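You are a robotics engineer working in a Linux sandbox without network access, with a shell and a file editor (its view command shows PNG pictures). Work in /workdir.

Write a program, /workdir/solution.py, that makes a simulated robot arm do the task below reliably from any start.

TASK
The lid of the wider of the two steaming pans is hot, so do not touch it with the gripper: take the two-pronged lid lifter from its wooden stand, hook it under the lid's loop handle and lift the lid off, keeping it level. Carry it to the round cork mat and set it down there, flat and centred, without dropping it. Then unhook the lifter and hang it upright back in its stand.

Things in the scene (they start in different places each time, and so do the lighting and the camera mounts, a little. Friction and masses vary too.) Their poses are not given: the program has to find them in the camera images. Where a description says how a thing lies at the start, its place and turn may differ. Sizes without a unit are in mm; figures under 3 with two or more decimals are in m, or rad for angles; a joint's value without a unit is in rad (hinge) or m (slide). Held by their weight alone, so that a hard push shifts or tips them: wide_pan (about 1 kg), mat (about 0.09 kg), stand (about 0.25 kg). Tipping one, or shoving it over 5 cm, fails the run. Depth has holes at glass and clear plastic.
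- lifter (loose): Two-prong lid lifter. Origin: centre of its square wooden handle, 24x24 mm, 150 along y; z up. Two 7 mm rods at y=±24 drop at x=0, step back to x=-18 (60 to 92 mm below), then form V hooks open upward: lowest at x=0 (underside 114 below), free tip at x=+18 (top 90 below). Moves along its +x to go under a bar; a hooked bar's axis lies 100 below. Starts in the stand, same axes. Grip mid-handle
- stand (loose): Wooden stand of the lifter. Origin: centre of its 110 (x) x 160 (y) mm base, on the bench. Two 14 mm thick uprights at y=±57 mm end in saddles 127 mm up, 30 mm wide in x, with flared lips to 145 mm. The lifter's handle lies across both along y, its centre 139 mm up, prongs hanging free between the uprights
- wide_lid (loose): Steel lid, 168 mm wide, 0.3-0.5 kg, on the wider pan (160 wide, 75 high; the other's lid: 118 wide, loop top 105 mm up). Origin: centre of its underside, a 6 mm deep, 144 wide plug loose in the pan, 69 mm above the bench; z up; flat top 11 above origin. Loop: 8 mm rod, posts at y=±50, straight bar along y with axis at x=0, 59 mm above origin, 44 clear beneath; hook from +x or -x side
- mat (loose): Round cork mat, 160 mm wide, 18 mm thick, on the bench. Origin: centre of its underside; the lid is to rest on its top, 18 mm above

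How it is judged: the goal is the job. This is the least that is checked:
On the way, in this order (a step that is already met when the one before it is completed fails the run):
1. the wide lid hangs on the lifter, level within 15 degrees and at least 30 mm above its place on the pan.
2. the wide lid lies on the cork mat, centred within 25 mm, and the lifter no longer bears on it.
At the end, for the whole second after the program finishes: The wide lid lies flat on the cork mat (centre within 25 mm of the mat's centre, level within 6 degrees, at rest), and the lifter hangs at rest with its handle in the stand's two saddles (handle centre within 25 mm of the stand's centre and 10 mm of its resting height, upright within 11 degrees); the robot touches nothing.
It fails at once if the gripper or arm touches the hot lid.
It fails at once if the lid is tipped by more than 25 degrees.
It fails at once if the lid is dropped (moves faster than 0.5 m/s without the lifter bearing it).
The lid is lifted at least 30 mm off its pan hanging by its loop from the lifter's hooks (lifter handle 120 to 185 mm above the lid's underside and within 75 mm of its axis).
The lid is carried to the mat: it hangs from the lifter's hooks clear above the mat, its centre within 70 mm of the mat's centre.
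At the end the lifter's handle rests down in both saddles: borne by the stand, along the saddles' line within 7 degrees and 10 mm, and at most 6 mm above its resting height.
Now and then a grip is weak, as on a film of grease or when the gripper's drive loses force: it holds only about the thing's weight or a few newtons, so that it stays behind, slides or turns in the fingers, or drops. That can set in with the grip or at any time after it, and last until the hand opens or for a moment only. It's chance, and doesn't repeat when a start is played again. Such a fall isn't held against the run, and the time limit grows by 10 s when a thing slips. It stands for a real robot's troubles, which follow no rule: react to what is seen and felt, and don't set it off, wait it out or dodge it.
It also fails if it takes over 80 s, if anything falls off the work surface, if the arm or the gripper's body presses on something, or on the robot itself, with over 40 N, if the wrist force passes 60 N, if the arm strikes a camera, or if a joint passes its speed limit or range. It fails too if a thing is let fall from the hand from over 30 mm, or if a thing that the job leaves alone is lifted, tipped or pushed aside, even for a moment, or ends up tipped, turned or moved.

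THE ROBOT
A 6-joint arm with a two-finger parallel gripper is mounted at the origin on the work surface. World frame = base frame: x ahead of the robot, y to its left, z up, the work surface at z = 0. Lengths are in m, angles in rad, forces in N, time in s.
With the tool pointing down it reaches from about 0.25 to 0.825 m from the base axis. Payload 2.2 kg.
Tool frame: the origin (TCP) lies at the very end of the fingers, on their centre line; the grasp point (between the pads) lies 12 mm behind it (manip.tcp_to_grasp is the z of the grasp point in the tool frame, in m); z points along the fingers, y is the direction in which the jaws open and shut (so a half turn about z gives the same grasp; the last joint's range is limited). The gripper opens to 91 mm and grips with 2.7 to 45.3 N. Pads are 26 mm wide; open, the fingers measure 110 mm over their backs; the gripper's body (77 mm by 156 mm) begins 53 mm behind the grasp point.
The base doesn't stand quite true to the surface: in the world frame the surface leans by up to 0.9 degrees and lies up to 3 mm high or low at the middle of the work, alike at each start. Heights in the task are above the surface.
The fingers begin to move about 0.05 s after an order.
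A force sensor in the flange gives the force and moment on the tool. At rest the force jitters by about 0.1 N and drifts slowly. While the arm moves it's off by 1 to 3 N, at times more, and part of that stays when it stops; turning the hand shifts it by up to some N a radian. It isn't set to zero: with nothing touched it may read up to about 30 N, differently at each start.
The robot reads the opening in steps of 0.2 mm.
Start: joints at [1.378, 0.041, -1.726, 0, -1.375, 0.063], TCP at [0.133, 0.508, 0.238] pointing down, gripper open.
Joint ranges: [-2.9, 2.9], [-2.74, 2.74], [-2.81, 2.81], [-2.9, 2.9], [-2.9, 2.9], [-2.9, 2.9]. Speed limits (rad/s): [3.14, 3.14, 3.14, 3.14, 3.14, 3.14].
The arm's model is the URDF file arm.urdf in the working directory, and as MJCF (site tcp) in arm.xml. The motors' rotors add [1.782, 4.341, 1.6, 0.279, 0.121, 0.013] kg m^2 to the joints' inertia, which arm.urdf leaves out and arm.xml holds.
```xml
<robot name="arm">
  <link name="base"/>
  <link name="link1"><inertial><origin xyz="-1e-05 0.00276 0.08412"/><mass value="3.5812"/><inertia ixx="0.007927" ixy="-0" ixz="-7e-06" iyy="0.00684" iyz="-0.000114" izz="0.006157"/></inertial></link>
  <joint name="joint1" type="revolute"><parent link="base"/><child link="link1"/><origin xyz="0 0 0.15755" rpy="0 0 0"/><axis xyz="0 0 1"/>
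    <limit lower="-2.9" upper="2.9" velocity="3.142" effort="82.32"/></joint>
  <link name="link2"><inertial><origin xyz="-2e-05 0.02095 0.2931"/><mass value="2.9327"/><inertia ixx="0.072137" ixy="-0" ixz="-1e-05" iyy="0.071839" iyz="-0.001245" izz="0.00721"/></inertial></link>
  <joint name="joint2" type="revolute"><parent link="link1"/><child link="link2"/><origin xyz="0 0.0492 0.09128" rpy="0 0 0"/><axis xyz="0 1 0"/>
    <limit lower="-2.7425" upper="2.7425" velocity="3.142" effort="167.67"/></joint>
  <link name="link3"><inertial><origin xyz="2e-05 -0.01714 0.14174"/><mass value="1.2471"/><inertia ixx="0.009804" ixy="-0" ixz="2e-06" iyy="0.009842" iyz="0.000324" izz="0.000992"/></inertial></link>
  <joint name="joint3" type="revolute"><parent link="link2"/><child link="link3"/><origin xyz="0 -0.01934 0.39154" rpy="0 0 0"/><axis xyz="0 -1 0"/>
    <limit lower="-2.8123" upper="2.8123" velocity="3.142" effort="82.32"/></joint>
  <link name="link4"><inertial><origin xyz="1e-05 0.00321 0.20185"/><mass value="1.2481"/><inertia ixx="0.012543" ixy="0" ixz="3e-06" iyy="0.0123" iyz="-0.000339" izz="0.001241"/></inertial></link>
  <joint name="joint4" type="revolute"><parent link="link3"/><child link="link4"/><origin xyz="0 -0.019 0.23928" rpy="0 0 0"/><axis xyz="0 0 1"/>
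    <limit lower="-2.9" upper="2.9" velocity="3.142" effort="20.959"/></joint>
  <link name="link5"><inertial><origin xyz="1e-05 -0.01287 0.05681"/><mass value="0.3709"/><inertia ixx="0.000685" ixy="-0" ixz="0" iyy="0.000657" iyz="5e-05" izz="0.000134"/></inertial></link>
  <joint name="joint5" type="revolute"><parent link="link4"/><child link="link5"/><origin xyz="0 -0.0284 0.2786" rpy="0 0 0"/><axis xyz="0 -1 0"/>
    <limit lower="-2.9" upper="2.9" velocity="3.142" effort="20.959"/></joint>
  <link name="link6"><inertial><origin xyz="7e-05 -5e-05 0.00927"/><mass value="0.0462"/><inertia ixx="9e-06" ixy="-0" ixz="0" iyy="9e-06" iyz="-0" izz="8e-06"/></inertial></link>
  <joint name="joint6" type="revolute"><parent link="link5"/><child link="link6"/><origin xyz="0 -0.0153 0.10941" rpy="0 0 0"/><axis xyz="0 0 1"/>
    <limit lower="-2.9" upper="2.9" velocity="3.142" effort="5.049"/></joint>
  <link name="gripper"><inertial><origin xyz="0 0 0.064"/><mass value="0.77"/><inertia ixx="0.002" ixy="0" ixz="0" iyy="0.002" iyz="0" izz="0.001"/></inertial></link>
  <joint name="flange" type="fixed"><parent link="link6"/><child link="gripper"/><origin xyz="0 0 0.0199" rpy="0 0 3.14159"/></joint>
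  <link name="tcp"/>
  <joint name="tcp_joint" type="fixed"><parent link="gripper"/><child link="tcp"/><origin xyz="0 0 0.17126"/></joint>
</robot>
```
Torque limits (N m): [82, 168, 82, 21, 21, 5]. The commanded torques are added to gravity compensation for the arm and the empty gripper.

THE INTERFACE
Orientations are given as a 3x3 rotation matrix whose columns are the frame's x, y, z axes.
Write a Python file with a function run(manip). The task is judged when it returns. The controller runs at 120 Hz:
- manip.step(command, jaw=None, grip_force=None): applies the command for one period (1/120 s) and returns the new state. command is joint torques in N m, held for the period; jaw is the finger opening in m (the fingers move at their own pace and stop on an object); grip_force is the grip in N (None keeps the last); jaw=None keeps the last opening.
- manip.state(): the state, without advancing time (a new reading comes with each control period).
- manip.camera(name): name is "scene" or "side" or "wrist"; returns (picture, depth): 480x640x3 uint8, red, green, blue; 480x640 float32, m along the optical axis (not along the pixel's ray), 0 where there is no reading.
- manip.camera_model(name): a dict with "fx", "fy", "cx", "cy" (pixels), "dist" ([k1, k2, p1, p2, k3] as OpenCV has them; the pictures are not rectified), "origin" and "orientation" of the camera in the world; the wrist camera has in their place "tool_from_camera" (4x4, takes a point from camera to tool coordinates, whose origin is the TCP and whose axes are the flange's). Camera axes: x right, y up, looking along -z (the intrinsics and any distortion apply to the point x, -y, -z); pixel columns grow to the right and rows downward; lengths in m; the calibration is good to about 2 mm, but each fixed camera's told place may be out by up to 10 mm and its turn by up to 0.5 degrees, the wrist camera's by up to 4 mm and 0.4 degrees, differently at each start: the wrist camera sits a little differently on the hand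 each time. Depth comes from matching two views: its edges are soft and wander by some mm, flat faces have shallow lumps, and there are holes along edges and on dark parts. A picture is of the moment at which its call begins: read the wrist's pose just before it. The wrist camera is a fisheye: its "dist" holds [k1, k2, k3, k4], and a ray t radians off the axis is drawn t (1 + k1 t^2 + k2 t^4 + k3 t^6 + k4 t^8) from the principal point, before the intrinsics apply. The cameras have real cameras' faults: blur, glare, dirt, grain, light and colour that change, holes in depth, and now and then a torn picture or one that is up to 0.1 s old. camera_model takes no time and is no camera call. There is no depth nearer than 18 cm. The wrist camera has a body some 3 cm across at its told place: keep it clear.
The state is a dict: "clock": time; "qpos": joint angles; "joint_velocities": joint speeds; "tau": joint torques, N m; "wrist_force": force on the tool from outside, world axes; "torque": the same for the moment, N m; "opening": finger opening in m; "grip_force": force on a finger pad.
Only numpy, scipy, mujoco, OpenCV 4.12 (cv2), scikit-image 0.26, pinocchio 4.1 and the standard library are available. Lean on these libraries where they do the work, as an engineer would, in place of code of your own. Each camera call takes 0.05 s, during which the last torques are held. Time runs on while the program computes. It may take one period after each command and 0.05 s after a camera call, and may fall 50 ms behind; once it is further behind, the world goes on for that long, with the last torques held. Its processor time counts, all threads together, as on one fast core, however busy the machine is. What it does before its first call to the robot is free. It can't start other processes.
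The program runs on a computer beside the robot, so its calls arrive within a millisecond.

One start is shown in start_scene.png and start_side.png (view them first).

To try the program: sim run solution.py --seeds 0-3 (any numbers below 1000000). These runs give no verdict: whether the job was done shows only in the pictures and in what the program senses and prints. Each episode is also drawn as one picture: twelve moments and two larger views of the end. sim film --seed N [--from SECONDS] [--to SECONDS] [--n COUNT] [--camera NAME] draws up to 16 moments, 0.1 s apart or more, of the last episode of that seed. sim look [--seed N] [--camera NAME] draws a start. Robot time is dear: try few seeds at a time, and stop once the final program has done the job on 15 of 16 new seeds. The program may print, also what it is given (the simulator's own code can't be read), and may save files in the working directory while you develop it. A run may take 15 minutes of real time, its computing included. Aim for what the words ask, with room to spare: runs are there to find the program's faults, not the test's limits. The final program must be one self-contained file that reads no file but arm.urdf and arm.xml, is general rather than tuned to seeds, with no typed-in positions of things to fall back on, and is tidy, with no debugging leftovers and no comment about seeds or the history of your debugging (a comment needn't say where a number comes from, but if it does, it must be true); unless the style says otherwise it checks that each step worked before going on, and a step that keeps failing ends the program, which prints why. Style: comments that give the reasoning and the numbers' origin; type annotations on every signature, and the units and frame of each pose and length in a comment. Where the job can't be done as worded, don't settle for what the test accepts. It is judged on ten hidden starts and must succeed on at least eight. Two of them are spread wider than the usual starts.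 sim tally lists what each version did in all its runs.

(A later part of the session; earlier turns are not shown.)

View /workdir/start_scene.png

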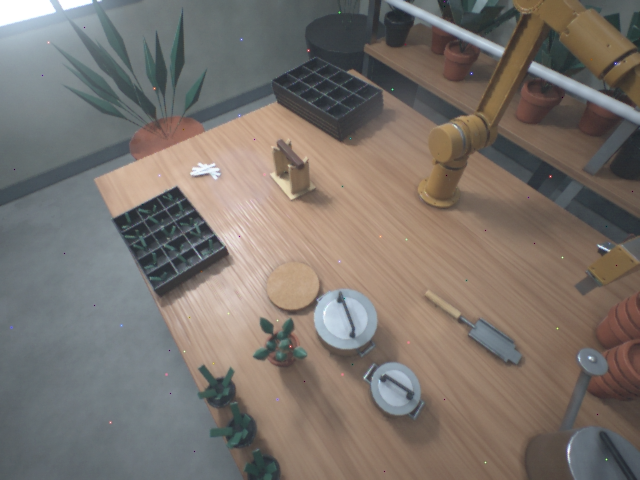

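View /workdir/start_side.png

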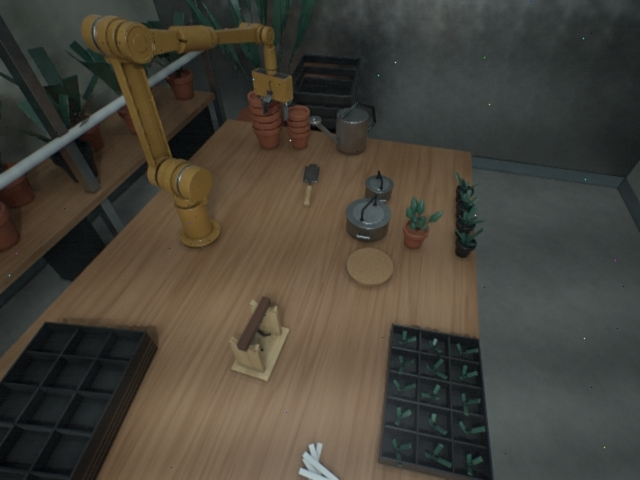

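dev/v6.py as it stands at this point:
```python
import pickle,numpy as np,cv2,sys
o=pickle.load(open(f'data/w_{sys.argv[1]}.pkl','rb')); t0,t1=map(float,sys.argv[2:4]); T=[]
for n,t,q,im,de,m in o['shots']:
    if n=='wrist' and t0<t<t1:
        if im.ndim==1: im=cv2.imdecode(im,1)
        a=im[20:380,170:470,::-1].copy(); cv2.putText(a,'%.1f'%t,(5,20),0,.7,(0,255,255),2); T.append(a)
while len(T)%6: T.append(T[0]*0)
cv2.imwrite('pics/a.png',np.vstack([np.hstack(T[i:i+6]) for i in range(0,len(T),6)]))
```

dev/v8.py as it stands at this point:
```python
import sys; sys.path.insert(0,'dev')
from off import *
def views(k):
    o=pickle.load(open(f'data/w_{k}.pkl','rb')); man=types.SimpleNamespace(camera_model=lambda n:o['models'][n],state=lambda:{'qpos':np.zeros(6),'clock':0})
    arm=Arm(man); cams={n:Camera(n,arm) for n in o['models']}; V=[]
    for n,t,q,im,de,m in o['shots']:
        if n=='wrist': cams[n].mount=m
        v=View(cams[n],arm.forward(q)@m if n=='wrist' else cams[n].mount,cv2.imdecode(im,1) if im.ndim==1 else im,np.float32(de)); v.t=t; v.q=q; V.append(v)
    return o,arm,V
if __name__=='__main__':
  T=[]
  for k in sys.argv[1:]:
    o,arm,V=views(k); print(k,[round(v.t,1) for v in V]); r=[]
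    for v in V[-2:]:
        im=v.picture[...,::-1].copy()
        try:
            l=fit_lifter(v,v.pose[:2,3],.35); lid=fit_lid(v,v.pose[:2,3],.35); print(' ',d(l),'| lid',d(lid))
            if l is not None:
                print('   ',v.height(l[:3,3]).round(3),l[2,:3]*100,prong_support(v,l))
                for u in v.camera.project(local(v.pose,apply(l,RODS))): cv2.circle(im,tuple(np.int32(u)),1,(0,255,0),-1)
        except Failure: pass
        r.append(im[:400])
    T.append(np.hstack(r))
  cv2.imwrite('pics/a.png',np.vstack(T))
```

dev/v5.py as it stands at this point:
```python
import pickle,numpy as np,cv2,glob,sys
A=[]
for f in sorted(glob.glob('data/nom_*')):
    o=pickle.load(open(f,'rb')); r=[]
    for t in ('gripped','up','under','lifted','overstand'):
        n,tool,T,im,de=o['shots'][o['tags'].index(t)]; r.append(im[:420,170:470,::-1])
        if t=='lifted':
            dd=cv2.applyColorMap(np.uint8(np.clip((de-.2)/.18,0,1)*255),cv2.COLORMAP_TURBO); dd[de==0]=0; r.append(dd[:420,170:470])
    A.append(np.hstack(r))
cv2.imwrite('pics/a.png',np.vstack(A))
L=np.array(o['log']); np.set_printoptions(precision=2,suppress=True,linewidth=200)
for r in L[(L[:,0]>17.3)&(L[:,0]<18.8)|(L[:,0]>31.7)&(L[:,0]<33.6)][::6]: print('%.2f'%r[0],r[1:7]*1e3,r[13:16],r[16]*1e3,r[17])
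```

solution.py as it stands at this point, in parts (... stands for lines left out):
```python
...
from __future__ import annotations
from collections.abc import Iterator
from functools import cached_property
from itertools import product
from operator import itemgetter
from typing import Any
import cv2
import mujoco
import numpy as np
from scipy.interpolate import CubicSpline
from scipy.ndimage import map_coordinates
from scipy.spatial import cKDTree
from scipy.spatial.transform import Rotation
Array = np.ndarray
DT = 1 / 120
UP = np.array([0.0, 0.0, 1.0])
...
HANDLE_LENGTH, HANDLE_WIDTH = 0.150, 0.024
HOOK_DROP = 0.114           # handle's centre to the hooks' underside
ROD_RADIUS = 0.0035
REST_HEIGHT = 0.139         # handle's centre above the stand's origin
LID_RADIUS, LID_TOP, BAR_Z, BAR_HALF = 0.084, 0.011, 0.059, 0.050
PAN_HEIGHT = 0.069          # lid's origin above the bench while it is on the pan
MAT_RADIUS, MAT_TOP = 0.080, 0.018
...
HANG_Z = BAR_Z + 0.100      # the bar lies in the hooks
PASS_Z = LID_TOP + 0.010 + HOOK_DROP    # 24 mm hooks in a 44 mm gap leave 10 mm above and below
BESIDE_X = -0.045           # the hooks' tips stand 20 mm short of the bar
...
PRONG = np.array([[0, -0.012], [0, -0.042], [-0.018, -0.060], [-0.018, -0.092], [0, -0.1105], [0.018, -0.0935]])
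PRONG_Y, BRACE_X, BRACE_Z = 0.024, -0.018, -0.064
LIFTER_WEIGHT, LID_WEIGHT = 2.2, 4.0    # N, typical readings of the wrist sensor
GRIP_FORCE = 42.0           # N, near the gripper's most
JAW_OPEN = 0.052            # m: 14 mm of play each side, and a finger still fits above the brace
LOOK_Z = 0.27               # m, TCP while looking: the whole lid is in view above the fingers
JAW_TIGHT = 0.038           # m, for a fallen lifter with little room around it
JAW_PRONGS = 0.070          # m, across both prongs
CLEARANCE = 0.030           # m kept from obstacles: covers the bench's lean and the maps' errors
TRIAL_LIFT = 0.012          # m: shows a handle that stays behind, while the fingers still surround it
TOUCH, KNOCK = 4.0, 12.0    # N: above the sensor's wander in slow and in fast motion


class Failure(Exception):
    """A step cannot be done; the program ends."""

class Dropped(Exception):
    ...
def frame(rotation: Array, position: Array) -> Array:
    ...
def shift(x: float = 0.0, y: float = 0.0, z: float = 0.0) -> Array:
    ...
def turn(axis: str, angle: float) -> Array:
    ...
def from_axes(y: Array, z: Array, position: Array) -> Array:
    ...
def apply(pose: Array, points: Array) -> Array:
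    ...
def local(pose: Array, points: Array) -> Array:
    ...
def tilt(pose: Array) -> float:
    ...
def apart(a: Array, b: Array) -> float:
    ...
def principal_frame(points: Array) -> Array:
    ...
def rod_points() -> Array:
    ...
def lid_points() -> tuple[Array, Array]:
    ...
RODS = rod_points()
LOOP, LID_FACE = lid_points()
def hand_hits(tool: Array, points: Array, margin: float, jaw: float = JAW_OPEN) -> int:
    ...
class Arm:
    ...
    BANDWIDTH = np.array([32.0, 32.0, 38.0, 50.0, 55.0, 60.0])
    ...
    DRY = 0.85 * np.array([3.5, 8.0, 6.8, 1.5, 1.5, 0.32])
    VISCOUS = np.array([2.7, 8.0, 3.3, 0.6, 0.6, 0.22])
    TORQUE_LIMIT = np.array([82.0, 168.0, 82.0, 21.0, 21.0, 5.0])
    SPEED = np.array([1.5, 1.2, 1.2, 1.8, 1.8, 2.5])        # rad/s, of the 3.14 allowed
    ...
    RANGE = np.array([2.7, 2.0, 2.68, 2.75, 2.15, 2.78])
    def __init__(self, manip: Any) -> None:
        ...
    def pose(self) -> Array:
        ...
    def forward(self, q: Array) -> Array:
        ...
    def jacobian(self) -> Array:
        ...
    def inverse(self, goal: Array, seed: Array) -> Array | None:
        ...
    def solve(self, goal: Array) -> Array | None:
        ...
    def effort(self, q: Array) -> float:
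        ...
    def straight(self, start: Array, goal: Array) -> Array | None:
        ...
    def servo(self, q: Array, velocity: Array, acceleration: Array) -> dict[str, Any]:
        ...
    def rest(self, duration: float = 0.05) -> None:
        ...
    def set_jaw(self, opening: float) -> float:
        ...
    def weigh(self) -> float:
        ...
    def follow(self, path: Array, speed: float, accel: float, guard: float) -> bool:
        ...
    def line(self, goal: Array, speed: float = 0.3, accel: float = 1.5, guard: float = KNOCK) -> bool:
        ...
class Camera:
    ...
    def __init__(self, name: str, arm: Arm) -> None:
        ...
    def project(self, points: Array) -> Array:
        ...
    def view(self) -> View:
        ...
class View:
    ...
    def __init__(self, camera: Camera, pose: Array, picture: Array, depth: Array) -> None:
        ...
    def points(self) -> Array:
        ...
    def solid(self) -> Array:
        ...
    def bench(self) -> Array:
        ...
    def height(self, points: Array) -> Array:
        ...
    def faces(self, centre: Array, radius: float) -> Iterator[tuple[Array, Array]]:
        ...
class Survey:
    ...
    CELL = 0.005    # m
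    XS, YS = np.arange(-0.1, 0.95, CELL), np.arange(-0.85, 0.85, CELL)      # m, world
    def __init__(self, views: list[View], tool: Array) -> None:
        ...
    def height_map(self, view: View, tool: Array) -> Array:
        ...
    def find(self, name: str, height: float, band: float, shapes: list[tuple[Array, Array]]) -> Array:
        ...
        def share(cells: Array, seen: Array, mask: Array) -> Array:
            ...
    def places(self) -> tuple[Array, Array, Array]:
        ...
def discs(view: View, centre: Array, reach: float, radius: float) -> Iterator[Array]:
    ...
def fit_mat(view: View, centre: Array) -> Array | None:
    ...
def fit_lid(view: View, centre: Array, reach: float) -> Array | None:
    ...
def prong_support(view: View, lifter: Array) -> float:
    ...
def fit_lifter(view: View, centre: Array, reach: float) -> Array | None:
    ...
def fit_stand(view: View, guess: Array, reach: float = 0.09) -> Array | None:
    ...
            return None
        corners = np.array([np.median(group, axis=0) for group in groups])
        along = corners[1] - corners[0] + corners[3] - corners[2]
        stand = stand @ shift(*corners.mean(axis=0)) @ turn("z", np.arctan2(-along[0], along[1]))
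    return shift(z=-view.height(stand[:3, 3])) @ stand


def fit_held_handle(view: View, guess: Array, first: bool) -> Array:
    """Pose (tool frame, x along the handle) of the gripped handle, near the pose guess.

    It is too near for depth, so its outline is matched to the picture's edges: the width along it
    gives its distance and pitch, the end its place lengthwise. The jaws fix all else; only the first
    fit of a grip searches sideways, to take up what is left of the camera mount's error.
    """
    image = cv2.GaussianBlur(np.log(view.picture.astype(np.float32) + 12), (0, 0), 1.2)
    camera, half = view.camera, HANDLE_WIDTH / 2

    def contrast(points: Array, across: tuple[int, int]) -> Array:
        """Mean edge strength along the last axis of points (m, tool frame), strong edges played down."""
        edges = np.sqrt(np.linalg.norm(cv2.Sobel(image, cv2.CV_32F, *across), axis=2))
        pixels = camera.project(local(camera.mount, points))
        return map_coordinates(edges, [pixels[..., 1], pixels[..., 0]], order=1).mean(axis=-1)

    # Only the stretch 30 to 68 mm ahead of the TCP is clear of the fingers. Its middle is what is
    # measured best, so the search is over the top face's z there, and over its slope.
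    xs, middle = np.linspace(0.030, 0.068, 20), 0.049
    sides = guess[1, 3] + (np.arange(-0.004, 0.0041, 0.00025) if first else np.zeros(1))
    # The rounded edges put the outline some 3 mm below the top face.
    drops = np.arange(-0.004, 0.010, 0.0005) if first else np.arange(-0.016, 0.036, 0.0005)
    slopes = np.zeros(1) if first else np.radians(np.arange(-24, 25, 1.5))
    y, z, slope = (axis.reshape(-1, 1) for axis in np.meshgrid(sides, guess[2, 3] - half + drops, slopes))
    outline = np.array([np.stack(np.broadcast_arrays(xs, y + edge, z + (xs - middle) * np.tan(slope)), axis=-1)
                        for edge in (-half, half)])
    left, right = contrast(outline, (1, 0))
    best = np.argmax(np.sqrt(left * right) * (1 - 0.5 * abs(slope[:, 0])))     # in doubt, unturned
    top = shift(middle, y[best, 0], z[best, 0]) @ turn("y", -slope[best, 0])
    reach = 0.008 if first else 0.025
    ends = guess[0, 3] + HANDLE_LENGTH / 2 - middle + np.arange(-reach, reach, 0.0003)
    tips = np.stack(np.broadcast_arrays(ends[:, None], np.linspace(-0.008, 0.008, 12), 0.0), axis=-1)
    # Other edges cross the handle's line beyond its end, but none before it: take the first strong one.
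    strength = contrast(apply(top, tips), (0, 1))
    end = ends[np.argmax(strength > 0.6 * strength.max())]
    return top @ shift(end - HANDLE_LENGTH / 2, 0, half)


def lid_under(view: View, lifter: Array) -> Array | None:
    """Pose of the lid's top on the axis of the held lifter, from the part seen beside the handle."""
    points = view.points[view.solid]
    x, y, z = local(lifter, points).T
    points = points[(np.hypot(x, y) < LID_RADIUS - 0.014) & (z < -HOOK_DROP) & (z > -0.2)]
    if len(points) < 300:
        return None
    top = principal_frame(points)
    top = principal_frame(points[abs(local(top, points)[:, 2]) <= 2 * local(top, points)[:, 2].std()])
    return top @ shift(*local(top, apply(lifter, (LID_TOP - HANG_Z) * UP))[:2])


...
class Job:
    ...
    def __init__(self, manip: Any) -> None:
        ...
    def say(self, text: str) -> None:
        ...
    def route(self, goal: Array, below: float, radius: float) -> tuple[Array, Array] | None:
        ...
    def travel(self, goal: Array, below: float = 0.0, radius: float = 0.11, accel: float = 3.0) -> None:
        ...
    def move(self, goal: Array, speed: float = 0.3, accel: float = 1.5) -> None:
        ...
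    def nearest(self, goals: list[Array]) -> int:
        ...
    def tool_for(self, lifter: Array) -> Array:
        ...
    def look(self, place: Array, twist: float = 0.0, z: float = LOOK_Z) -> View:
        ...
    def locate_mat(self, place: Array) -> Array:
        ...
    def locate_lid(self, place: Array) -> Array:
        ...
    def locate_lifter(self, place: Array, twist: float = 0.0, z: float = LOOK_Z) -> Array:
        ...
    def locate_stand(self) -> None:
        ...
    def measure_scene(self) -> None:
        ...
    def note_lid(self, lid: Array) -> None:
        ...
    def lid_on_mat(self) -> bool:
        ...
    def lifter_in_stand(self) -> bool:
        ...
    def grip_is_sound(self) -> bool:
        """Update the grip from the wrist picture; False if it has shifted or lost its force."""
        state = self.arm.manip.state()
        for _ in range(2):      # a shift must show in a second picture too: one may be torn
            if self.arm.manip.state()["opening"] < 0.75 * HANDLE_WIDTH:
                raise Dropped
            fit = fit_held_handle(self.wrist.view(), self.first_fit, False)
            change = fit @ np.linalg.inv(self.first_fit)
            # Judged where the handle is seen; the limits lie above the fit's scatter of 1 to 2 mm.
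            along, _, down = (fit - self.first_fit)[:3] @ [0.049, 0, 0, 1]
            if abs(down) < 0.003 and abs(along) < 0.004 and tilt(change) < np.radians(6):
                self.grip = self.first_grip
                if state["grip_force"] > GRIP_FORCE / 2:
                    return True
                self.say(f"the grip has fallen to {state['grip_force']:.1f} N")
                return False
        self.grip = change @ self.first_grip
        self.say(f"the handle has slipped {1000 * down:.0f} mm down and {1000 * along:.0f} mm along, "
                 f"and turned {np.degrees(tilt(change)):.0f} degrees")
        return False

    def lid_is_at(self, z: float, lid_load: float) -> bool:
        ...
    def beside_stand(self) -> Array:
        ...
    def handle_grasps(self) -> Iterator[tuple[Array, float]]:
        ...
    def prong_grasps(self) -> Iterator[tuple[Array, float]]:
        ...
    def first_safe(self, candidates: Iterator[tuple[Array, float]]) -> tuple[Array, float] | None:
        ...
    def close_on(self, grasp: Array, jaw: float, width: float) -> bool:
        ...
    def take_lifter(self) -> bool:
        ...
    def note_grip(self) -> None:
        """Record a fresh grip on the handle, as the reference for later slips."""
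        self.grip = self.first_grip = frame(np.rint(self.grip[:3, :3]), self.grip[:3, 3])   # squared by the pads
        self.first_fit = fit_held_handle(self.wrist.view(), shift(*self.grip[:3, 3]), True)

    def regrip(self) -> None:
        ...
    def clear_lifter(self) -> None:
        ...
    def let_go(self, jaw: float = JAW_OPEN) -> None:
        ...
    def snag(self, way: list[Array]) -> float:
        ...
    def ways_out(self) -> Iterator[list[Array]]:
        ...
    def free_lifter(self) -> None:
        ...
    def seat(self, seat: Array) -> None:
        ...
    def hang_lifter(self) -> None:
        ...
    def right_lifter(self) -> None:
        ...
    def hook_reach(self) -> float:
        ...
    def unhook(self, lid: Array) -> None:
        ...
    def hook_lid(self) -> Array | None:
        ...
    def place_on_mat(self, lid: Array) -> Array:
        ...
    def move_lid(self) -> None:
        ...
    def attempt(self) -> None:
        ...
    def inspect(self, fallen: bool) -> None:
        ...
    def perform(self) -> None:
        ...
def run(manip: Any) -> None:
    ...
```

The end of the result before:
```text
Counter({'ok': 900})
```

```bash
cd /workdir; sim run solution.py --seeds 1011,2000,2001,2002,2003,2004,2005,2006 | grep -v -e drawn -e printed
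```

```text
seed 1011: ran (36.68 s, 0.51 s of it while the program computed)
  peaks (forces smoothed over 0.04 s; joint_speed as a share of its limit): {'wrist_N': 9.03, 'joint_speed': 0.8}
      7.6 s  mat at [ 0.58  -0.037  0.02 ], lid at [0.548 0.35  0.067], stand at [ 0.462 -0.371  0.007]
     18.4 s  the lid hangs on the hooks (5.8 N)
     24.2 s  the lid lies on the mat
     35.4 s  done: lid 1.2 mm from the mat's centre and 1.0 degrees from level, handle [ 0.   0.1 -0.3] mm from its seat
seed 2000: ran (33.83 s, 0.31 s of it while the program computed)
  peaks (forces smoothed over 0.04 s; joint_speed as a share of its limit): {'wrist_N': 7.26, 'joint_speed': 0.8}
      6.1 s  mat at [0.583 0.345 0.019], lid at [ 0.536 -0.022  0.074], stand at [ 0.4   -0.301  0.009]
     15.5 s  the lid hangs on the hooks (3.8 N)
     20.8 s  the lid lies on the mat
     32.5 s  done: lid 0.4 mm from the mat's centre and 0.7 degrees from level, handle [ 0.2  0.3 -0.5] mm from its seat
seed 2001: ran (32.88 s, 0.42 s of it while the program computed)
  peaks (forces smoothed over 0.04 s; joint_speed as a share of its limit): {'wrist_N': 8.8, 'joint_speed': 0.8}
      6.2 s  mat at [0.435 0.184 0.019], lid at [ 0.641 -0.065  0.072], stand at [ 0.482 -0.252  0.006]
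     15.6 s  the lid hangs on the hooks (5.4 N)
     20.8 s  the lid lies on the mat
     31.6 s  done: lid 2.2 mm from the mat's centre and 0.8 degrees from level, handle [-0.3  0.5 -0. ] mm from its seat
seed 2002: ran (35.88 s, 0.43 s of it while the program computed)
  peaks (forces smoothed over 0.04 s; joint_speed as a share of its limit): {'wrist_N': 7.71, 'joint_speed': 0.8}
      7.3 s  mat at [0.626 0.203 0.016], lid at [ 0.681 -0.058  0.07 ], stand at [ 0.551 -0.33   0.005]
     16.7 s  the lid hangs on the hooks (4.0 N)
     22.7 s  the lid lies on the mat
     34.6 s  done: lid 1.9 mm from the mat's centre and 0.9 degrees from level, handle [-0.2  0.   0.3] mm from its seat
seed 2003: ran (35.78 s, 0.31 s of it while the program computed)
  peaks (forces smoothed over 0.04 s; joint_speed as a share of its limit): {'wrist_N': 7.57, 'joint_speed': 0.8}
      6.1 s  mat at [0.591 0.352 0.012], lid at [ 0.605 -0.078  0.068], stand at [ 0.442 -0.387  0.003]
     15.8 s  the lid hangs on the hooks (4.5 N)
     22.4 s  the lid lies on the mat
     34.5 s  done: lid 1.5 mm from the mat's centre and 0.7 degrees from level, handle [ 0.1 -0.   0.3] mm from its seat
seed 2004: ran (35.29 s, 0.33 s of it while the program computed)
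  peaks (forces smoothed over 0.04 s; joint_speed as a share of its limit): {'wrist_N': 9.46, 'joint_speed': 0.8}
      6.7 s  mat at [ 0.447 -0.021  0.018], lid at [0.636 0.021 0.067], stand at [ 0.458 -0.22   0.002]
     10.2 s  the handle has slipped 5 mm down and 1 mm along, and turned 0 degrees
     18.6 s  the lid hangs on the hooks (5.4 N)
     24.0 s  the lid lies on the mat
     34.0 s  done: lid 1.4 mm from the mat's centre and 0.7 degrees from level, handle [-0.5  0.3  0.3] mm from its seat
seed 2005: ran (34.24 s, 0.47 s of it while the program computed)
  peaks (forces smoothed over 0.04 s; joint_speed as a share of its limit): {'wrist_N': 7.58, 'joint_speed': 0.8}
      6.1 s  mat at [0.496 0.337 0.016], lid at [0.474 0.149 0.07 ], stand at [ 0.422 -0.268  0.006]
     15.9 s  the lid hangs on the hooks (4.8 N)
     20.7 s  the lid lies on the mat
     32.9 s  done: lid 1.8 mm from the mat's centre and 0.7 degrees from level, handle [-0.1  0.4  0. ] mm from its seat
seed 2006: ran (33.15 s, 0.65 s of it while the program computed)
  peaks (forces smoothed over 0.04 s; joint_speed as a share of its limit): {'wrist_N': 9.96, 'joint_speed': 0.8}
      6.4 s  mat at [0.529 0.324 0.018], lid at [ 0.682 -0.012  0.072], stand at [ 0.414 -0.192  0.006]
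     12.6 s  the handle has slipped -0 mm down and -20 mm along, and turned 0 degrees
     25.0 s  the handle has slipped 11 mm down and -24 mm along, and turned 0 degrees
     29.7 s  the handle has slipped -0 mm down and -25 mm along, and turned 0 degrees
    stopped: bumped into something on the way to [ 0.412 -0.217  0.155]
8 run
```

```bash
cd /workdir; echo '{}' > dev/fault.json; sim run dev/wrap.py --seeds 2006 | grep -v -e '^      *File' -e '\^' | tee /tmp/o; k=$(grep -o 'key [0-9]*' /tmp/o | cut -c5-); echo $k; python3 dev/v6.py $k 8 40
```

View /workdir/pics/a.png

```text
seed 2006: ran (31.08 s, 0.53 s of it while the program computed)
  peaks (forces smoothed over 0.04 s; joint_speed as a share of its limit): {'wrist_N': 27.75, 'joint_speed': 0.8}
  printed:
    key 12926 {}
      6.3 s  mat at [0.529 0.324 0.018], lid at [ 0.682 -0.012  0.072], stand at [ 0.414 -0.193  0.006]
     12.5 s  the handle has slipped -0 mm down and -23 mm along, and turned 0 degrees
     27.6 s  the handle has slipped 0 mm down and -25 mm along, and turned 0 degrees
    Traceback (most recent call last):
    solution.Failure: bumped into something on the way to [ 0.411 -0.219  0.155]
seed 2006 drawn, picture: /workdir/pics/film_60_2006.png
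1 run
12926
```

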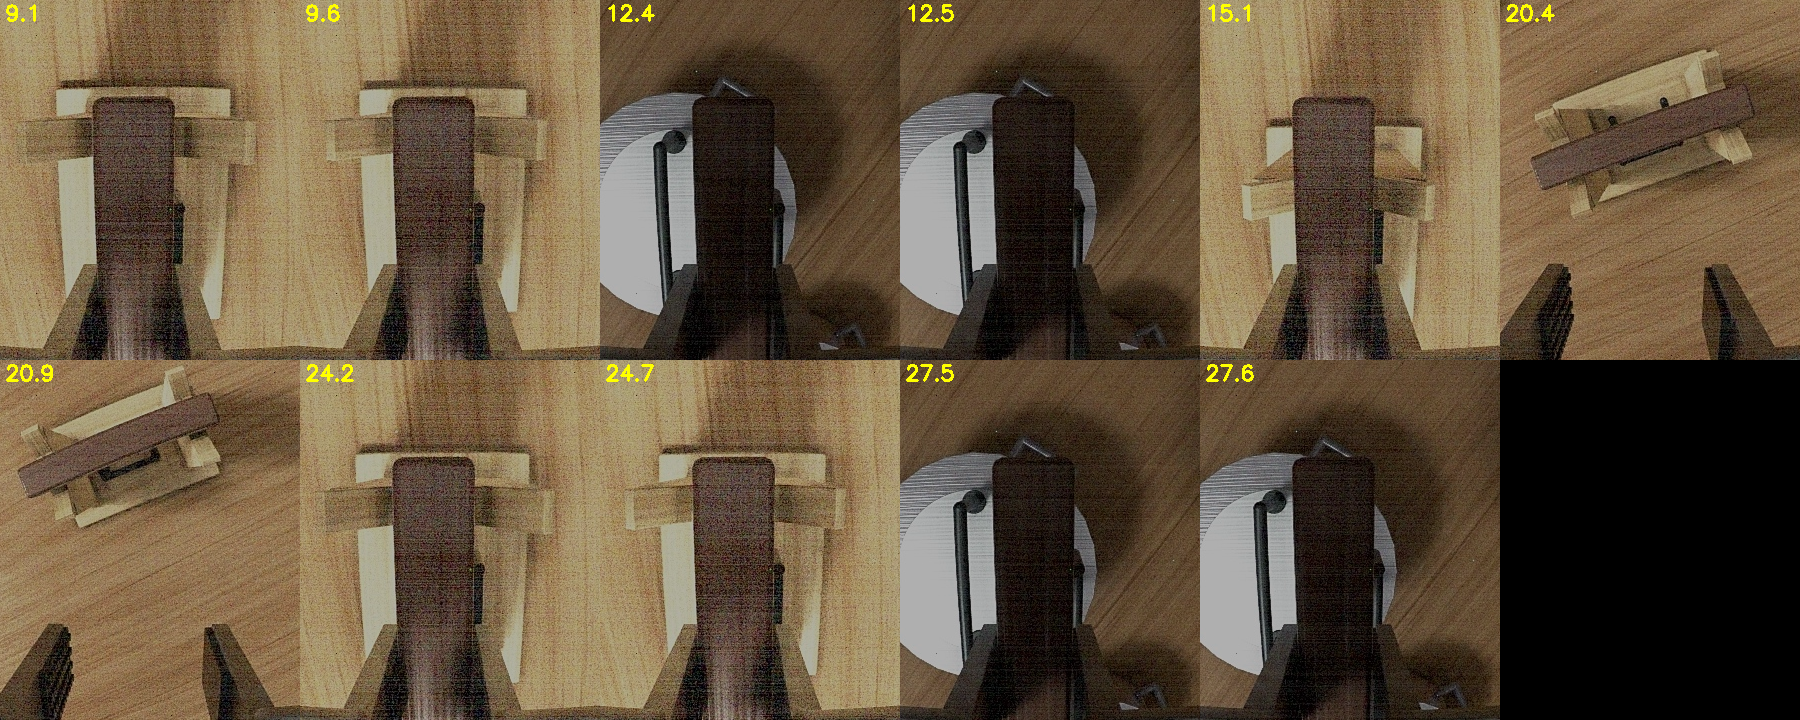

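```bash
cd /workdir; python3 - <<'EOF'
s=open('solution.py').read()
def rep(a,b,n=1):
    global s
    assert s.count(a)==n,a; s=s.replace(a,b)
def between(a,b,new):
    global s
    i=s.index(a); j=s.index(b,i); s=s[:i]+new+s[j:]
between("def fit_held_handle","def lid_under",'''def fit_held_handle(view: View, guess: Array, first: bool) -> Array:
    """Pose (tool frame, x along the handle) of the gripped handle, near the pose guess.

    It is too near for depth, so its two long sides are matched to the picture's edges: the width
    between them gives its distance and pitch. The jaws fix the other turns, and gravity does not slide
    it lengthwise. Only the first fit of a grip searches sideways, for the camera mount's last error.
    """
    half = HANDLE_WIDTH / 2
    # Blurring mostly along the sides, before any magnitude is taken, averages the grain away.
    image = cv2.GaussianBlur(np.log(view.picture.astype(np.float32) + 12), (0, 0), sigmaX=1.2, sigmaY=4.0)
    edges = np.sqrt(np.linalg.norm(cv2.Sobel(image, cv2.CV_32F, 1, 0), axis=2))     # strong ones played down
    # The search is over the top face's z in the middle of the stretch in view, and over its slope.
    # The rounded edges put the outline some 3 mm below that face.
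    xs = SEEN_X + np.linspace(-0.019, 0.019, 20)
    sides = np.arange(-0.004, 0.0041, 0.00025) if first else np.zeros(1)
    drops = np.arange(-0.004, 0.010, 0.0005) if first else np.arange(-0.016, 0.036, 0.0005)
    slopes = np.zeros(1) if first else np.radians(np.arange(-24, 25, 1.5))
    side, drop, slope = (axis.reshape(-1, 1) for axis in np.meshgrid(sides, drops, slopes))
    y, z = guess[1, 3] + side, guess[2, 3] - half + drop
    outline = np.array([np.stack(np.broadcast_arrays(xs, y + edge, z + (xs - SEEN_X) * np.tan(slope)), axis=-1)
                        for edge in (-half, half)])
    pixels = view.camera.project(local(view.camera.mount, outline))
    left, right = map_coordinates(edges, [pixels[..., 1], pixels[..., 0]], order=1).mean(axis=-1)
    # In doubt it has not moved: anything else must fit clearly better.
    doubt = 1 - 0.5 * abs(slope[:, 0]) - (0 if first else 0.15 * np.minimum(abs(drop[:, 0]) / 0.005, 1))
    best = np.argmax(np.sqrt(left * right) * doubt)
    return shift(SEEN_X, y[best, 0], z[best, 0]) @ turn("y", -slope[best, 0]) @ shift(guess[0, 3] - SEEN_X, 0, half)


''')
rep("TRIAL_LIFT = ","SEEN_X = 0.049              # m, tool frame: middle of the held handle's stretch that the fingers leave in view\nTRIAL_LIFT = ")
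between("            # Judged where the handle is seen","                self.grip = self.first_grip\n",'''            # Judged where the handle is seen; the limits lie well above the fit's scatter.
            down = (fit - self.first_fit)[2] @ [SEEN_X, 0, 0, 1]
            if abs(down) < 0.003 and tilt(change) < np.radians(6):
''')
rep('''mm down and {1000 * along:.0f} mm along, "
                 f"and turned''','''mm and turned''')
open('solution.py','w').write(s)
EOF
cat > dev/v15.py <<'EOF'
import sys; sys.path.insert(0,'dev')
from v8 import *
def f(v,ref): fit=fit_held_handle(v,ref,False); return '%.1f'%((fit-ref)[2]@[49,0,0,1000])+('' if tilt(fit)<.001 else '/%.0fdeg'%np.degrees(tilt(fit)))
for p in sorted(glob.glob('data/w_*')):
    k=p[7:12]; o,arm,V=views(k); L=o['log']; last=-9; out=[]
    for v in V[2:]:
        if abs(L[np.searchsorted(L[:,0],v.t)-1,10]-.024)>.002: continue
        if last<0 or (abs(L[(L[:,0]>last)&(L[:,0]<v.t),10]-.024)>.004).any(): ref=fit_held_handle(v,shift(z=-.02),True); out.append('| ref %.1f:'%(ref[2,3]*1e3))
        else: out.append(f(v,ref))
        last=v.t
    print(k,*out)
for p in sorted(glob.glob('data/nom_*')):
    o,V=load(p); i0=o['tags'].index('gripped'); ref=fit_held_handle(V[i0],shift(z=-.02),True); print(*[f(v,ref) for v in V[i0:-1] if v.camera.on_wrist])
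EOF
OMP_NUM_THREADS=1 python3 dev/v15.py; grep -n "has slipped" solution.py
```

```text
02945 | ref -16.0: 0.0 0.0 8.5 8.5 13.5 13.5 | ref -16.0: 11.5 11.5 | ref -15.5: 0.0 0.0 0.0 0.0 0.0 0.0 0.0
12926 | ref -14.5: 0.0 -0.5 -0.5 0.0 | ref -16.5: 0.0 0.0 0.0
17979 | ref -18.5: 11.5 11.5 | ref -18.5: 0.0 0.0 0.0 0.0 | ref -23.5:
39751 | ref -17.0: 0.0 0.0 0.5 1.0 | ref -10.5:
45128 | ref -15.0: 0.0 0.0 0.0 0.0 0.0 0.0
59824 | ref -16.5: 0.0 0.0 0.0 0.0 0.0 0.0 0.0 | ref -24.0:
62141 | ref -16.0: 0.0 0.0 0.0 0.0 | ref -19.0: | ref -15.0: 0.0 0.0 0.0 0.0 0.0 0.0 0.0 0.0
72932 | ref -15.0: 0.0 0.0 0.0 0.0
94956 | ref -16.5: 0.0 | ref -22.5: | ref -16.5: 0.0 0.0 0.0 0.0 0.0 0.0 0.0 0.0
99587 | ref -18.0: 0.0 0.0 0.0 0.0 | ref -11.0: | ref -19.0: 0.0 0.0 0.0 0.0 0.0 0.0 0.0 0.0
0.0 0.0 0.0 0.0 0.0 0.0 0.0 0.0 0.0 0.0 0.0 0.0 0.0 0.0 0.0
0.0 0.0 0.0 0.0 0.0 0.0 0.0 0.0 0.0 0.0 0.0 0.0 0.0 0.0 0.0
0.0 0.0 0.0 0.0 0.0 0.0 0.0 0.0 0.0 0.0 0.0 0.0 0.0 0.0 0.0
5:lifter that has slipped goes back to its stand for a fresh grip, and a fallen one is picked up.
829:        self.say(f"the handle has slipped {1000 * down:.0f} mm and turned {np.degrees(tilt(change)):.0f} degrees")
1213:                self.say("the lifter has slipped out of the fingers")
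```

```bash
cd /workdir; sed -i 's/0 if first else 0.15 \* np.minimum/0 if first else 0.1 * np.minimum/' solution.py; OMP_NUM_THREADS=1 python3 dev/v15.py | head -4; md5sum solution.py; sim run solution.py --seeds 2006,3000,3001,3002,3003,3004,3005,3006 | grep -v -e drawn -e printed -e 'mat at' | cut -c1-170
```

```text
02945 | ref -16.0: 0.0 0.0 8.5 8.5 13.5 13.5 | ref -16.0: 11.5 11.5 | ref -15.5: 0.0 0.0 0.0 0.0 -0.5 -0.5 0.0
12926 | ref -14.5: 0.0 -0.5 -0.5 0.0 | ref -16.5: 0.0 0.0 0.0
17979 | ref -18.5: 11.5 11.5 | ref -18.5: 0.0 0.0 0.0 0.0 | ref -23.5:
39751 | ref -17.0: 0.0 0.0 1.0 1.5 | ref -10.5:
5d233f42f9be1bcc7daaab5443529da9  solution.py
seed 2006: ran (35.43 s, 0.51 s of it while the program computed)
  peaks (forces smoothed over 0.04 s; joint_speed as a share of its limit): {'wrist_N': 7.94, 'joint_speed': 0.8}
     15.7 s  the lid hangs on the hooks (4.6 N)
     22.1 s  the lid lies on the mat
     34.1 s  done: lid 1.7 mm from the mat's centre and 0.8 degrees from level, handle [-0.1 -0.2 -0.2] mm from its seat
seed 3000: ran (36.78 s, 0.39 s of it while the program computed)
  peaks (forces smoothed over 0.04 s; joint_speed as a share of its limit): {'wrist_N': 7.9, 'joint_speed': 0.8}
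     18.2 s  the lid hangs on the hooks (4.9 N)
     24.8 s  the lid lies on the mat
     35.5 s  done: lid 1.0 mm from the mat's centre and 0.9 degrees from level, handle [ 0.2  0.2 -0.1] mm from its seat
seed 3001: ran (33.16 s, 0.45 s of it while the program computed)
  peaks (forces smoothed over 0.04 s; joint_speed as a share of its limit): {'wrist_N': 8.29, 'joint_speed': 0.8}
     16.2 s  the lid hangs on the hooks (5.0 N)
     21.5 s  the lid lies on the mat
     31.9 s  done: lid 0.7 mm from the mat's centre and 1.0 degrees from level, handle [-0.2  0.4 -0.2] mm from its seat
seed 3002: ran (34.37 s, 0.47 s of it while the program computed)
  peaks (forces smoothed over 0.04 s; joint_speed as a share of its limit): {'wrist_N': 7.43, 'joint_speed': 0.8}
     15.7 s  the lid hangs on the hooks (4.0 N)
     20.8 s  the lid lies on the mat
     33.1 s  done: lid 1.6 mm from the mat's centre and 0.8 degrees from level, handle [0.1 0.6 0.1] mm from its seat
seed 3003: ran (34.36 s, 0.4 s of it while the program computed)
  peaks (forces smoothed over 0.04 s; joint_speed as a share of its limit): {'wrist_N': 7.32, 'joint_speed': 0.8}
     17.2 s  the lid hangs on the hooks (3.9 N)
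     22.3 s  the lid lies on the mat
     33.1 s  done: lid 0.2 mm from the mat's centre and 0.9 degrees from level, handle [0.  0.4 0.1] mm from its seat
seed 3004: ran (34.85 s, 0.42 s of it while the program computed)
  peaks (forces smoothed over 0.04 s; joint_speed as a share of its limit): {'wrist_N': 7.31, 'joint_speed': 0.8}
     16.7 s  the lid hangs on the hooks (4.4 N)
     22.6 s  the lid lies on the mat
     33.5 s  done: lid 1.3 mm from the mat's centre and 0.5 degrees from level, handle [-0.4  0.1 -0.2] mm from its seat
seed 3005: ran (34.98 s, 0.45 s of it while the program computed)
  peaks (forces smoothed over 0.04 s; joint_speed as a share of its limit): {'wrist_N': 8.71, 'joint_speed': 0.8}
     18.1 s  the lid hangs on the hooks (5.1 N)
     23.1 s  the lid lies on the mat
     33.7 s  done: lid 1.1 mm from the mat's centre and 0.9 degrees from level, handle [-0.2 -0.2 -0. ] mm from its seat
seed 3006: ran (36.1 s, 0.5 s of it while the program computed)
  peaks (forces smoothed over 0.04 s; joint_speed as a share of its limit): {'wrist_N': 7.81, 'joint_speed': 0.8}
     15.9 s  the lid hangs on the hooks (4.4 N)
     21.4 s  the lid lies on the mat
     34.8 s  done: lid 2.1 mm from the mat's centre and 1.1 degrees from level, handle [-0.2 -0.2  0.1] mm from its seat
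8 run
```

```bash
cd /workdir; sim run solution.py --seeds 3007-3015 | grep -v -e drawn -e printed -e 'mat at' | cut -c1-170; python3 -c "
import cv2,numpy as np,glob
I=[cv2.imread(glob.glob(f'pics/film_*_{s}.png')[0])[675+50:675+400,600+150:600+500] for s in range(3000,3016)]
I=[cv2.resize(i,None,fx=1.2,fy=1.2) for i in I]
cv2.imwrite('pics/b.png',np.vstack([np.hstack(I[i:i+4]) for i in range(0,16,4)]))"; sim film --seed 3000 --from 17 --to 26 --n 16 --camera side
```

View /workdir/pics/b.png

```text
seed 3007: ran (34.3 s, 0.4 s of it while the program computed)
  peaks (forces smoothed over 0.04 s; joint_speed as a share of its limit): {'wrist_N': 8.08, 'joint_speed': 0.8}
     15.6 s  the lid hangs on the hooks (4.2 N)
     20.9 s  the lid lies on the mat
     33.0 s  done: lid 0.5 mm from the mat's centre and 0.6 degrees from level, handle [-0.1  0.4  0.3] mm from its seat
seed 3008: ran (33.87 s, 0.39 s of it while the program computed)
  peaks (forces smoothed over 0.04 s; joint_speed as a share of its limit): {'wrist_N': 9.21, 'joint_speed': 0.8}
     17.4 s  the lid hangs on the hooks (6.0 N)
     22.7 s  the lid lies on the mat
     32.6 s  done: lid 1.3 mm from the mat's centre and 1.0 degrees from level, handle [-0.1  0.   0.1] mm from its seat
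seed 3009: ran (35.48 s, 0.42 s of it while the program computed)
  peaks (forces smoothed over 0.04 s; joint_speed as a share of its limit): {'wrist_N': 8.46, 'joint_speed': 0.8}
     15.5 s  the lid hangs on the hooks (4.3 N)
     21.9 s  the lid lies on the mat
     34.2 s  done: lid 1.5 mm from the mat's centre and 1.0 degrees from level, handle [-0.1 -0.1  0.3] mm from its seat
seed 3010: ran (34.79 s, 0.46 s of it while the program computed)
  peaks (forces smoothed over 0.04 s; joint_speed as a share of its limit): {'wrist_N': 8.04, 'joint_speed': 0.8}
     15.7 s  the lid hangs on the hooks (4.4 N)
     21.7 s  the lid lies on the mat
     33.5 s  done: lid 1.6 mm from the mat's centre and 0.9 degrees from level, handle [-0.3 -0.3 -0.6] mm from its seat
seed 3011: ran (33.57 s, 0.44 s of it while the program computed)
  peaks (forces smoothed over 0.04 s; joint_speed as a share of its limit): {'wrist_N': 7.91, 'joint_speed': 0.8}
     15.6 s  the lid hangs on the hooks (4.3 N)
     21.0 s  the lid lies on the mat
     32.3 s  done: lid 1.1 mm from the mat's centre and 0.5 degrees from level, handle [0.  0.2 0.5] mm from its seat
seed 3012: ran (35.0 s, 0.47 s of it while the program computed)
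  peaks (forces smoothed over 0.04 s; joint_speed as a share of its limit): {'wrist_N': 7.55, 'joint_speed': 0.8}
     17.5 s  the lid hangs on the hooks (5.2 N)
     22.4 s  the lid lies on the mat
     33.7 s  done: lid 0.2 mm from the mat's centre and 0.6 degrees from level, handle [-0.2  0.3  0.4] mm from its seat
seed 3013: ran (37.97 s, 0.41 s of it while the program computed)
  peaks (forces smoothed over 0.04 s; joint_speed as a share of its limit): {'wrist_N': 8.43, 'joint_speed': 0.8}
     10.7 s  the handle has slipped 12 mm and turned 0 degrees
     19.5 s  the lid hangs on the hooks (5.4 N)
     25.6 s  the lid lies on the mat
     36.7 s  done: lid 1.9 mm from the mat's centre and 0.7 degrees from level, handle [-0.2  0.4  0.2] mm from its seat
seed 3014: ran (36.11 s, 0.53 s of it while the program computed)
  peaks (forces smoothed over 0.04 s; joint_speed as a share of its limit): {'wrist_N': 7.32, 'joint_speed': 0.8}
     18.5 s  the lid hangs on the hooks (4.5 N)
     24.9 s  the lid lies on the mat
     34.8 s  done: lid 1.1 mm from the mat's centre and 0.7 degrees from level, handle [-0.1  0.4 -0.3] mm from its seat
seed 3015: ran (33.79 s, 0.42 s of it while the program computed)
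  peaks (forces smoothed over 0.04 s; joint_speed as a share of its limit): {'wrist_N': 7.87, 'joint_speed': 0.8}
     17.3 s  the lid hangs on the hooks (4.5 N)
     22.3 s  the lid lies on the mat
     32.5 s  done: lid 1.6 mm from the mat's centre and 0.9 degrees from level, handle [-0.2  0.6  0.1] mm from its seat
9 run
picture: /workdir/pics/part_3_3000.png
```

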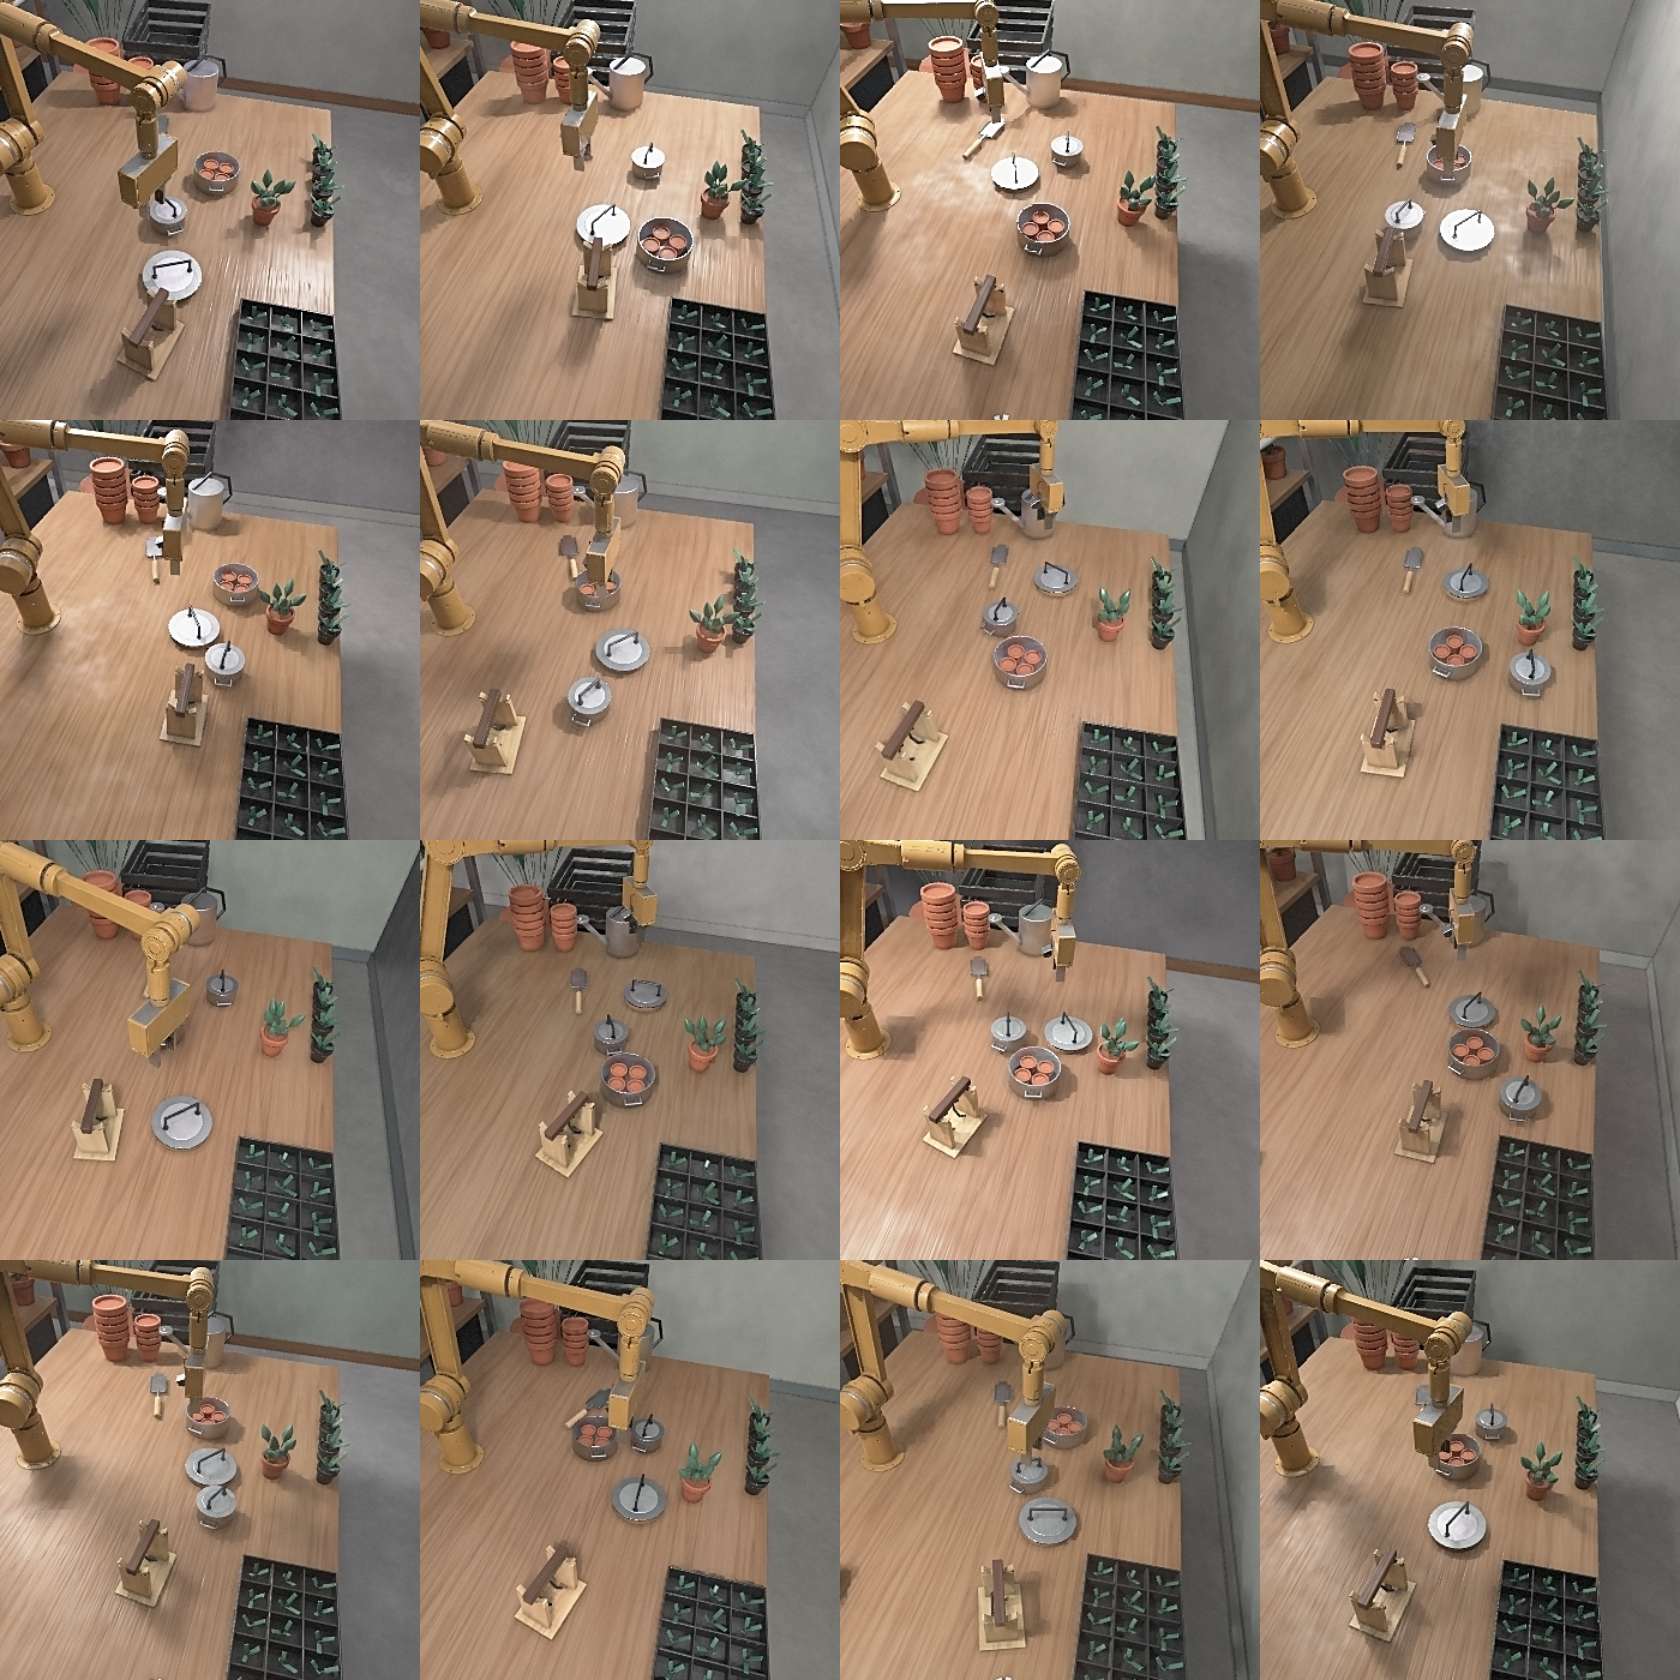

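View /workdir/pics/part_3_3000.png

```bash
cd /workdir; sim tally; md5sum solution.py; grep -n -i -E "seed [0-9]|debug|todo|open\(|pickle" solution.py; python3 - <<'EOF'
import ast
t=ast.parse(open('solution.py').read())
print([f.name for f in ast.walk(t) if isinstance(f,ast.FunctionDef) and (f.returns is None or any(a.annotation is None and a.arg!='self' for a in f.args.args))])
EOF
rm -rf data __pycache__ dev/__pycache__
```

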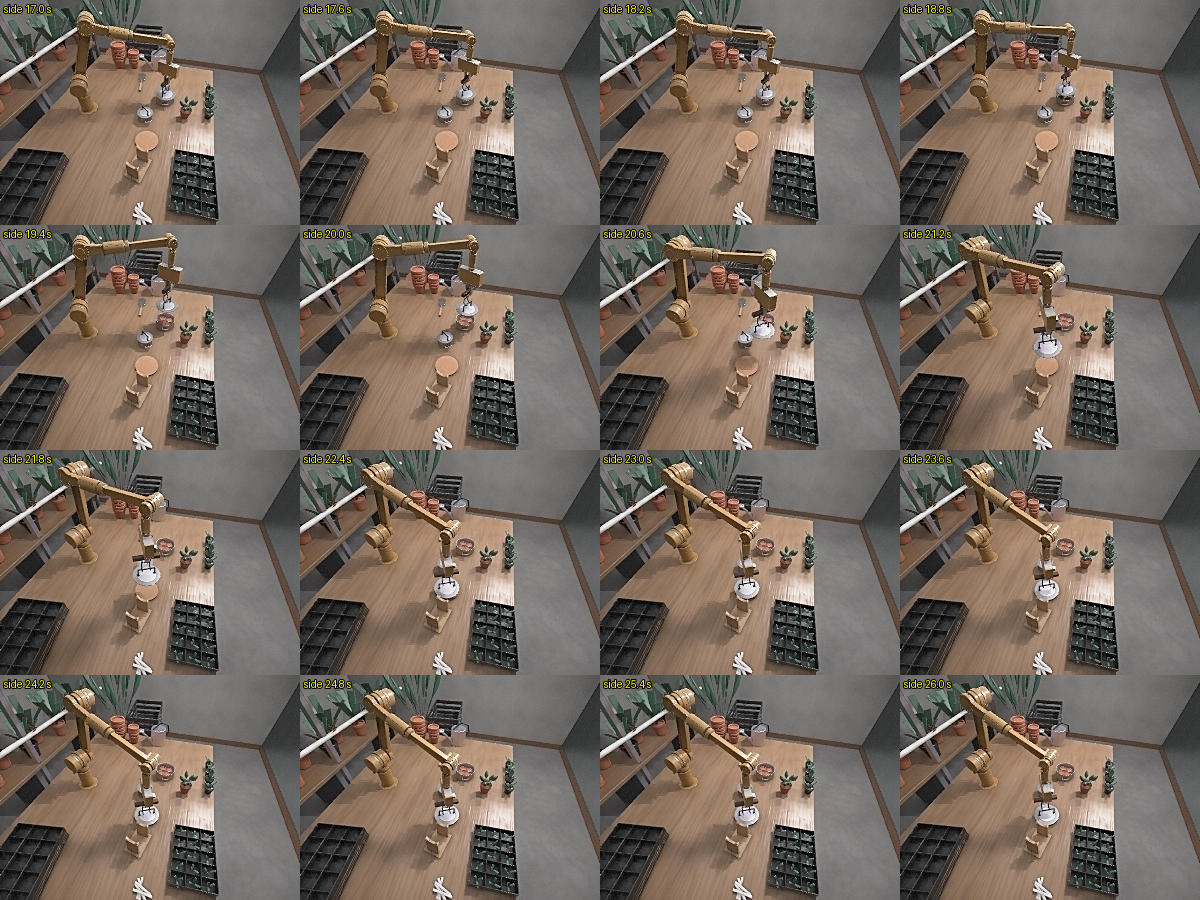

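```text
version 1, dev/cap0.py: 1 runs, on seeds 1; peak wrist force 1 N, highest fall 0 mm, largest shift of a thing to be left alone 0 mm
version 2, dev/cap1.py: 4 runs, on seeds 5-8; peak wrist force 4 N, highest fall 0 mm, largest shift of a thing to be left alone 0 mm
version 3, dev/nom.py: 4 runs, on seeds 5-8; peak wrist force 62 N, highest fall 2 mm, largest shift of a thing to be left alone 0 mm
version 4, dev/wrap.py: 8 runs, on seeds 0-3; peak wrist force 9 N, highest fall 105 mm, largest shift of a thing to be left alone 0 mm
version 5, dev/wrap.py: 19 runs, on seeds 2,20-25,2006; peak wrist force 28 N, highest fall 128 mm, largest shift of a thing to be left alone 56 mm
version 6, solution.py: 16 runs, on seeds 1000-1015; peak wrist force 9 N, highest fall 5 mm, largest shift of a thing to be left alone 0 mm
version 7, solution.py: 8 runs, on seeds 1011,2000-2006; peak wrist force 10 N, highest fall 5 mm, largest shift of a thing to be left alone 0 mm
version 8, solution.py as it stands: 17 runs, on seeds 2006,3000-3015; peak wrist force 9 N, highest fall 5 mm, largest shift of a thing to be left alone 0 mm
5d233f42f9be1bcc7daaab5443529da9  solution.py
[]
```

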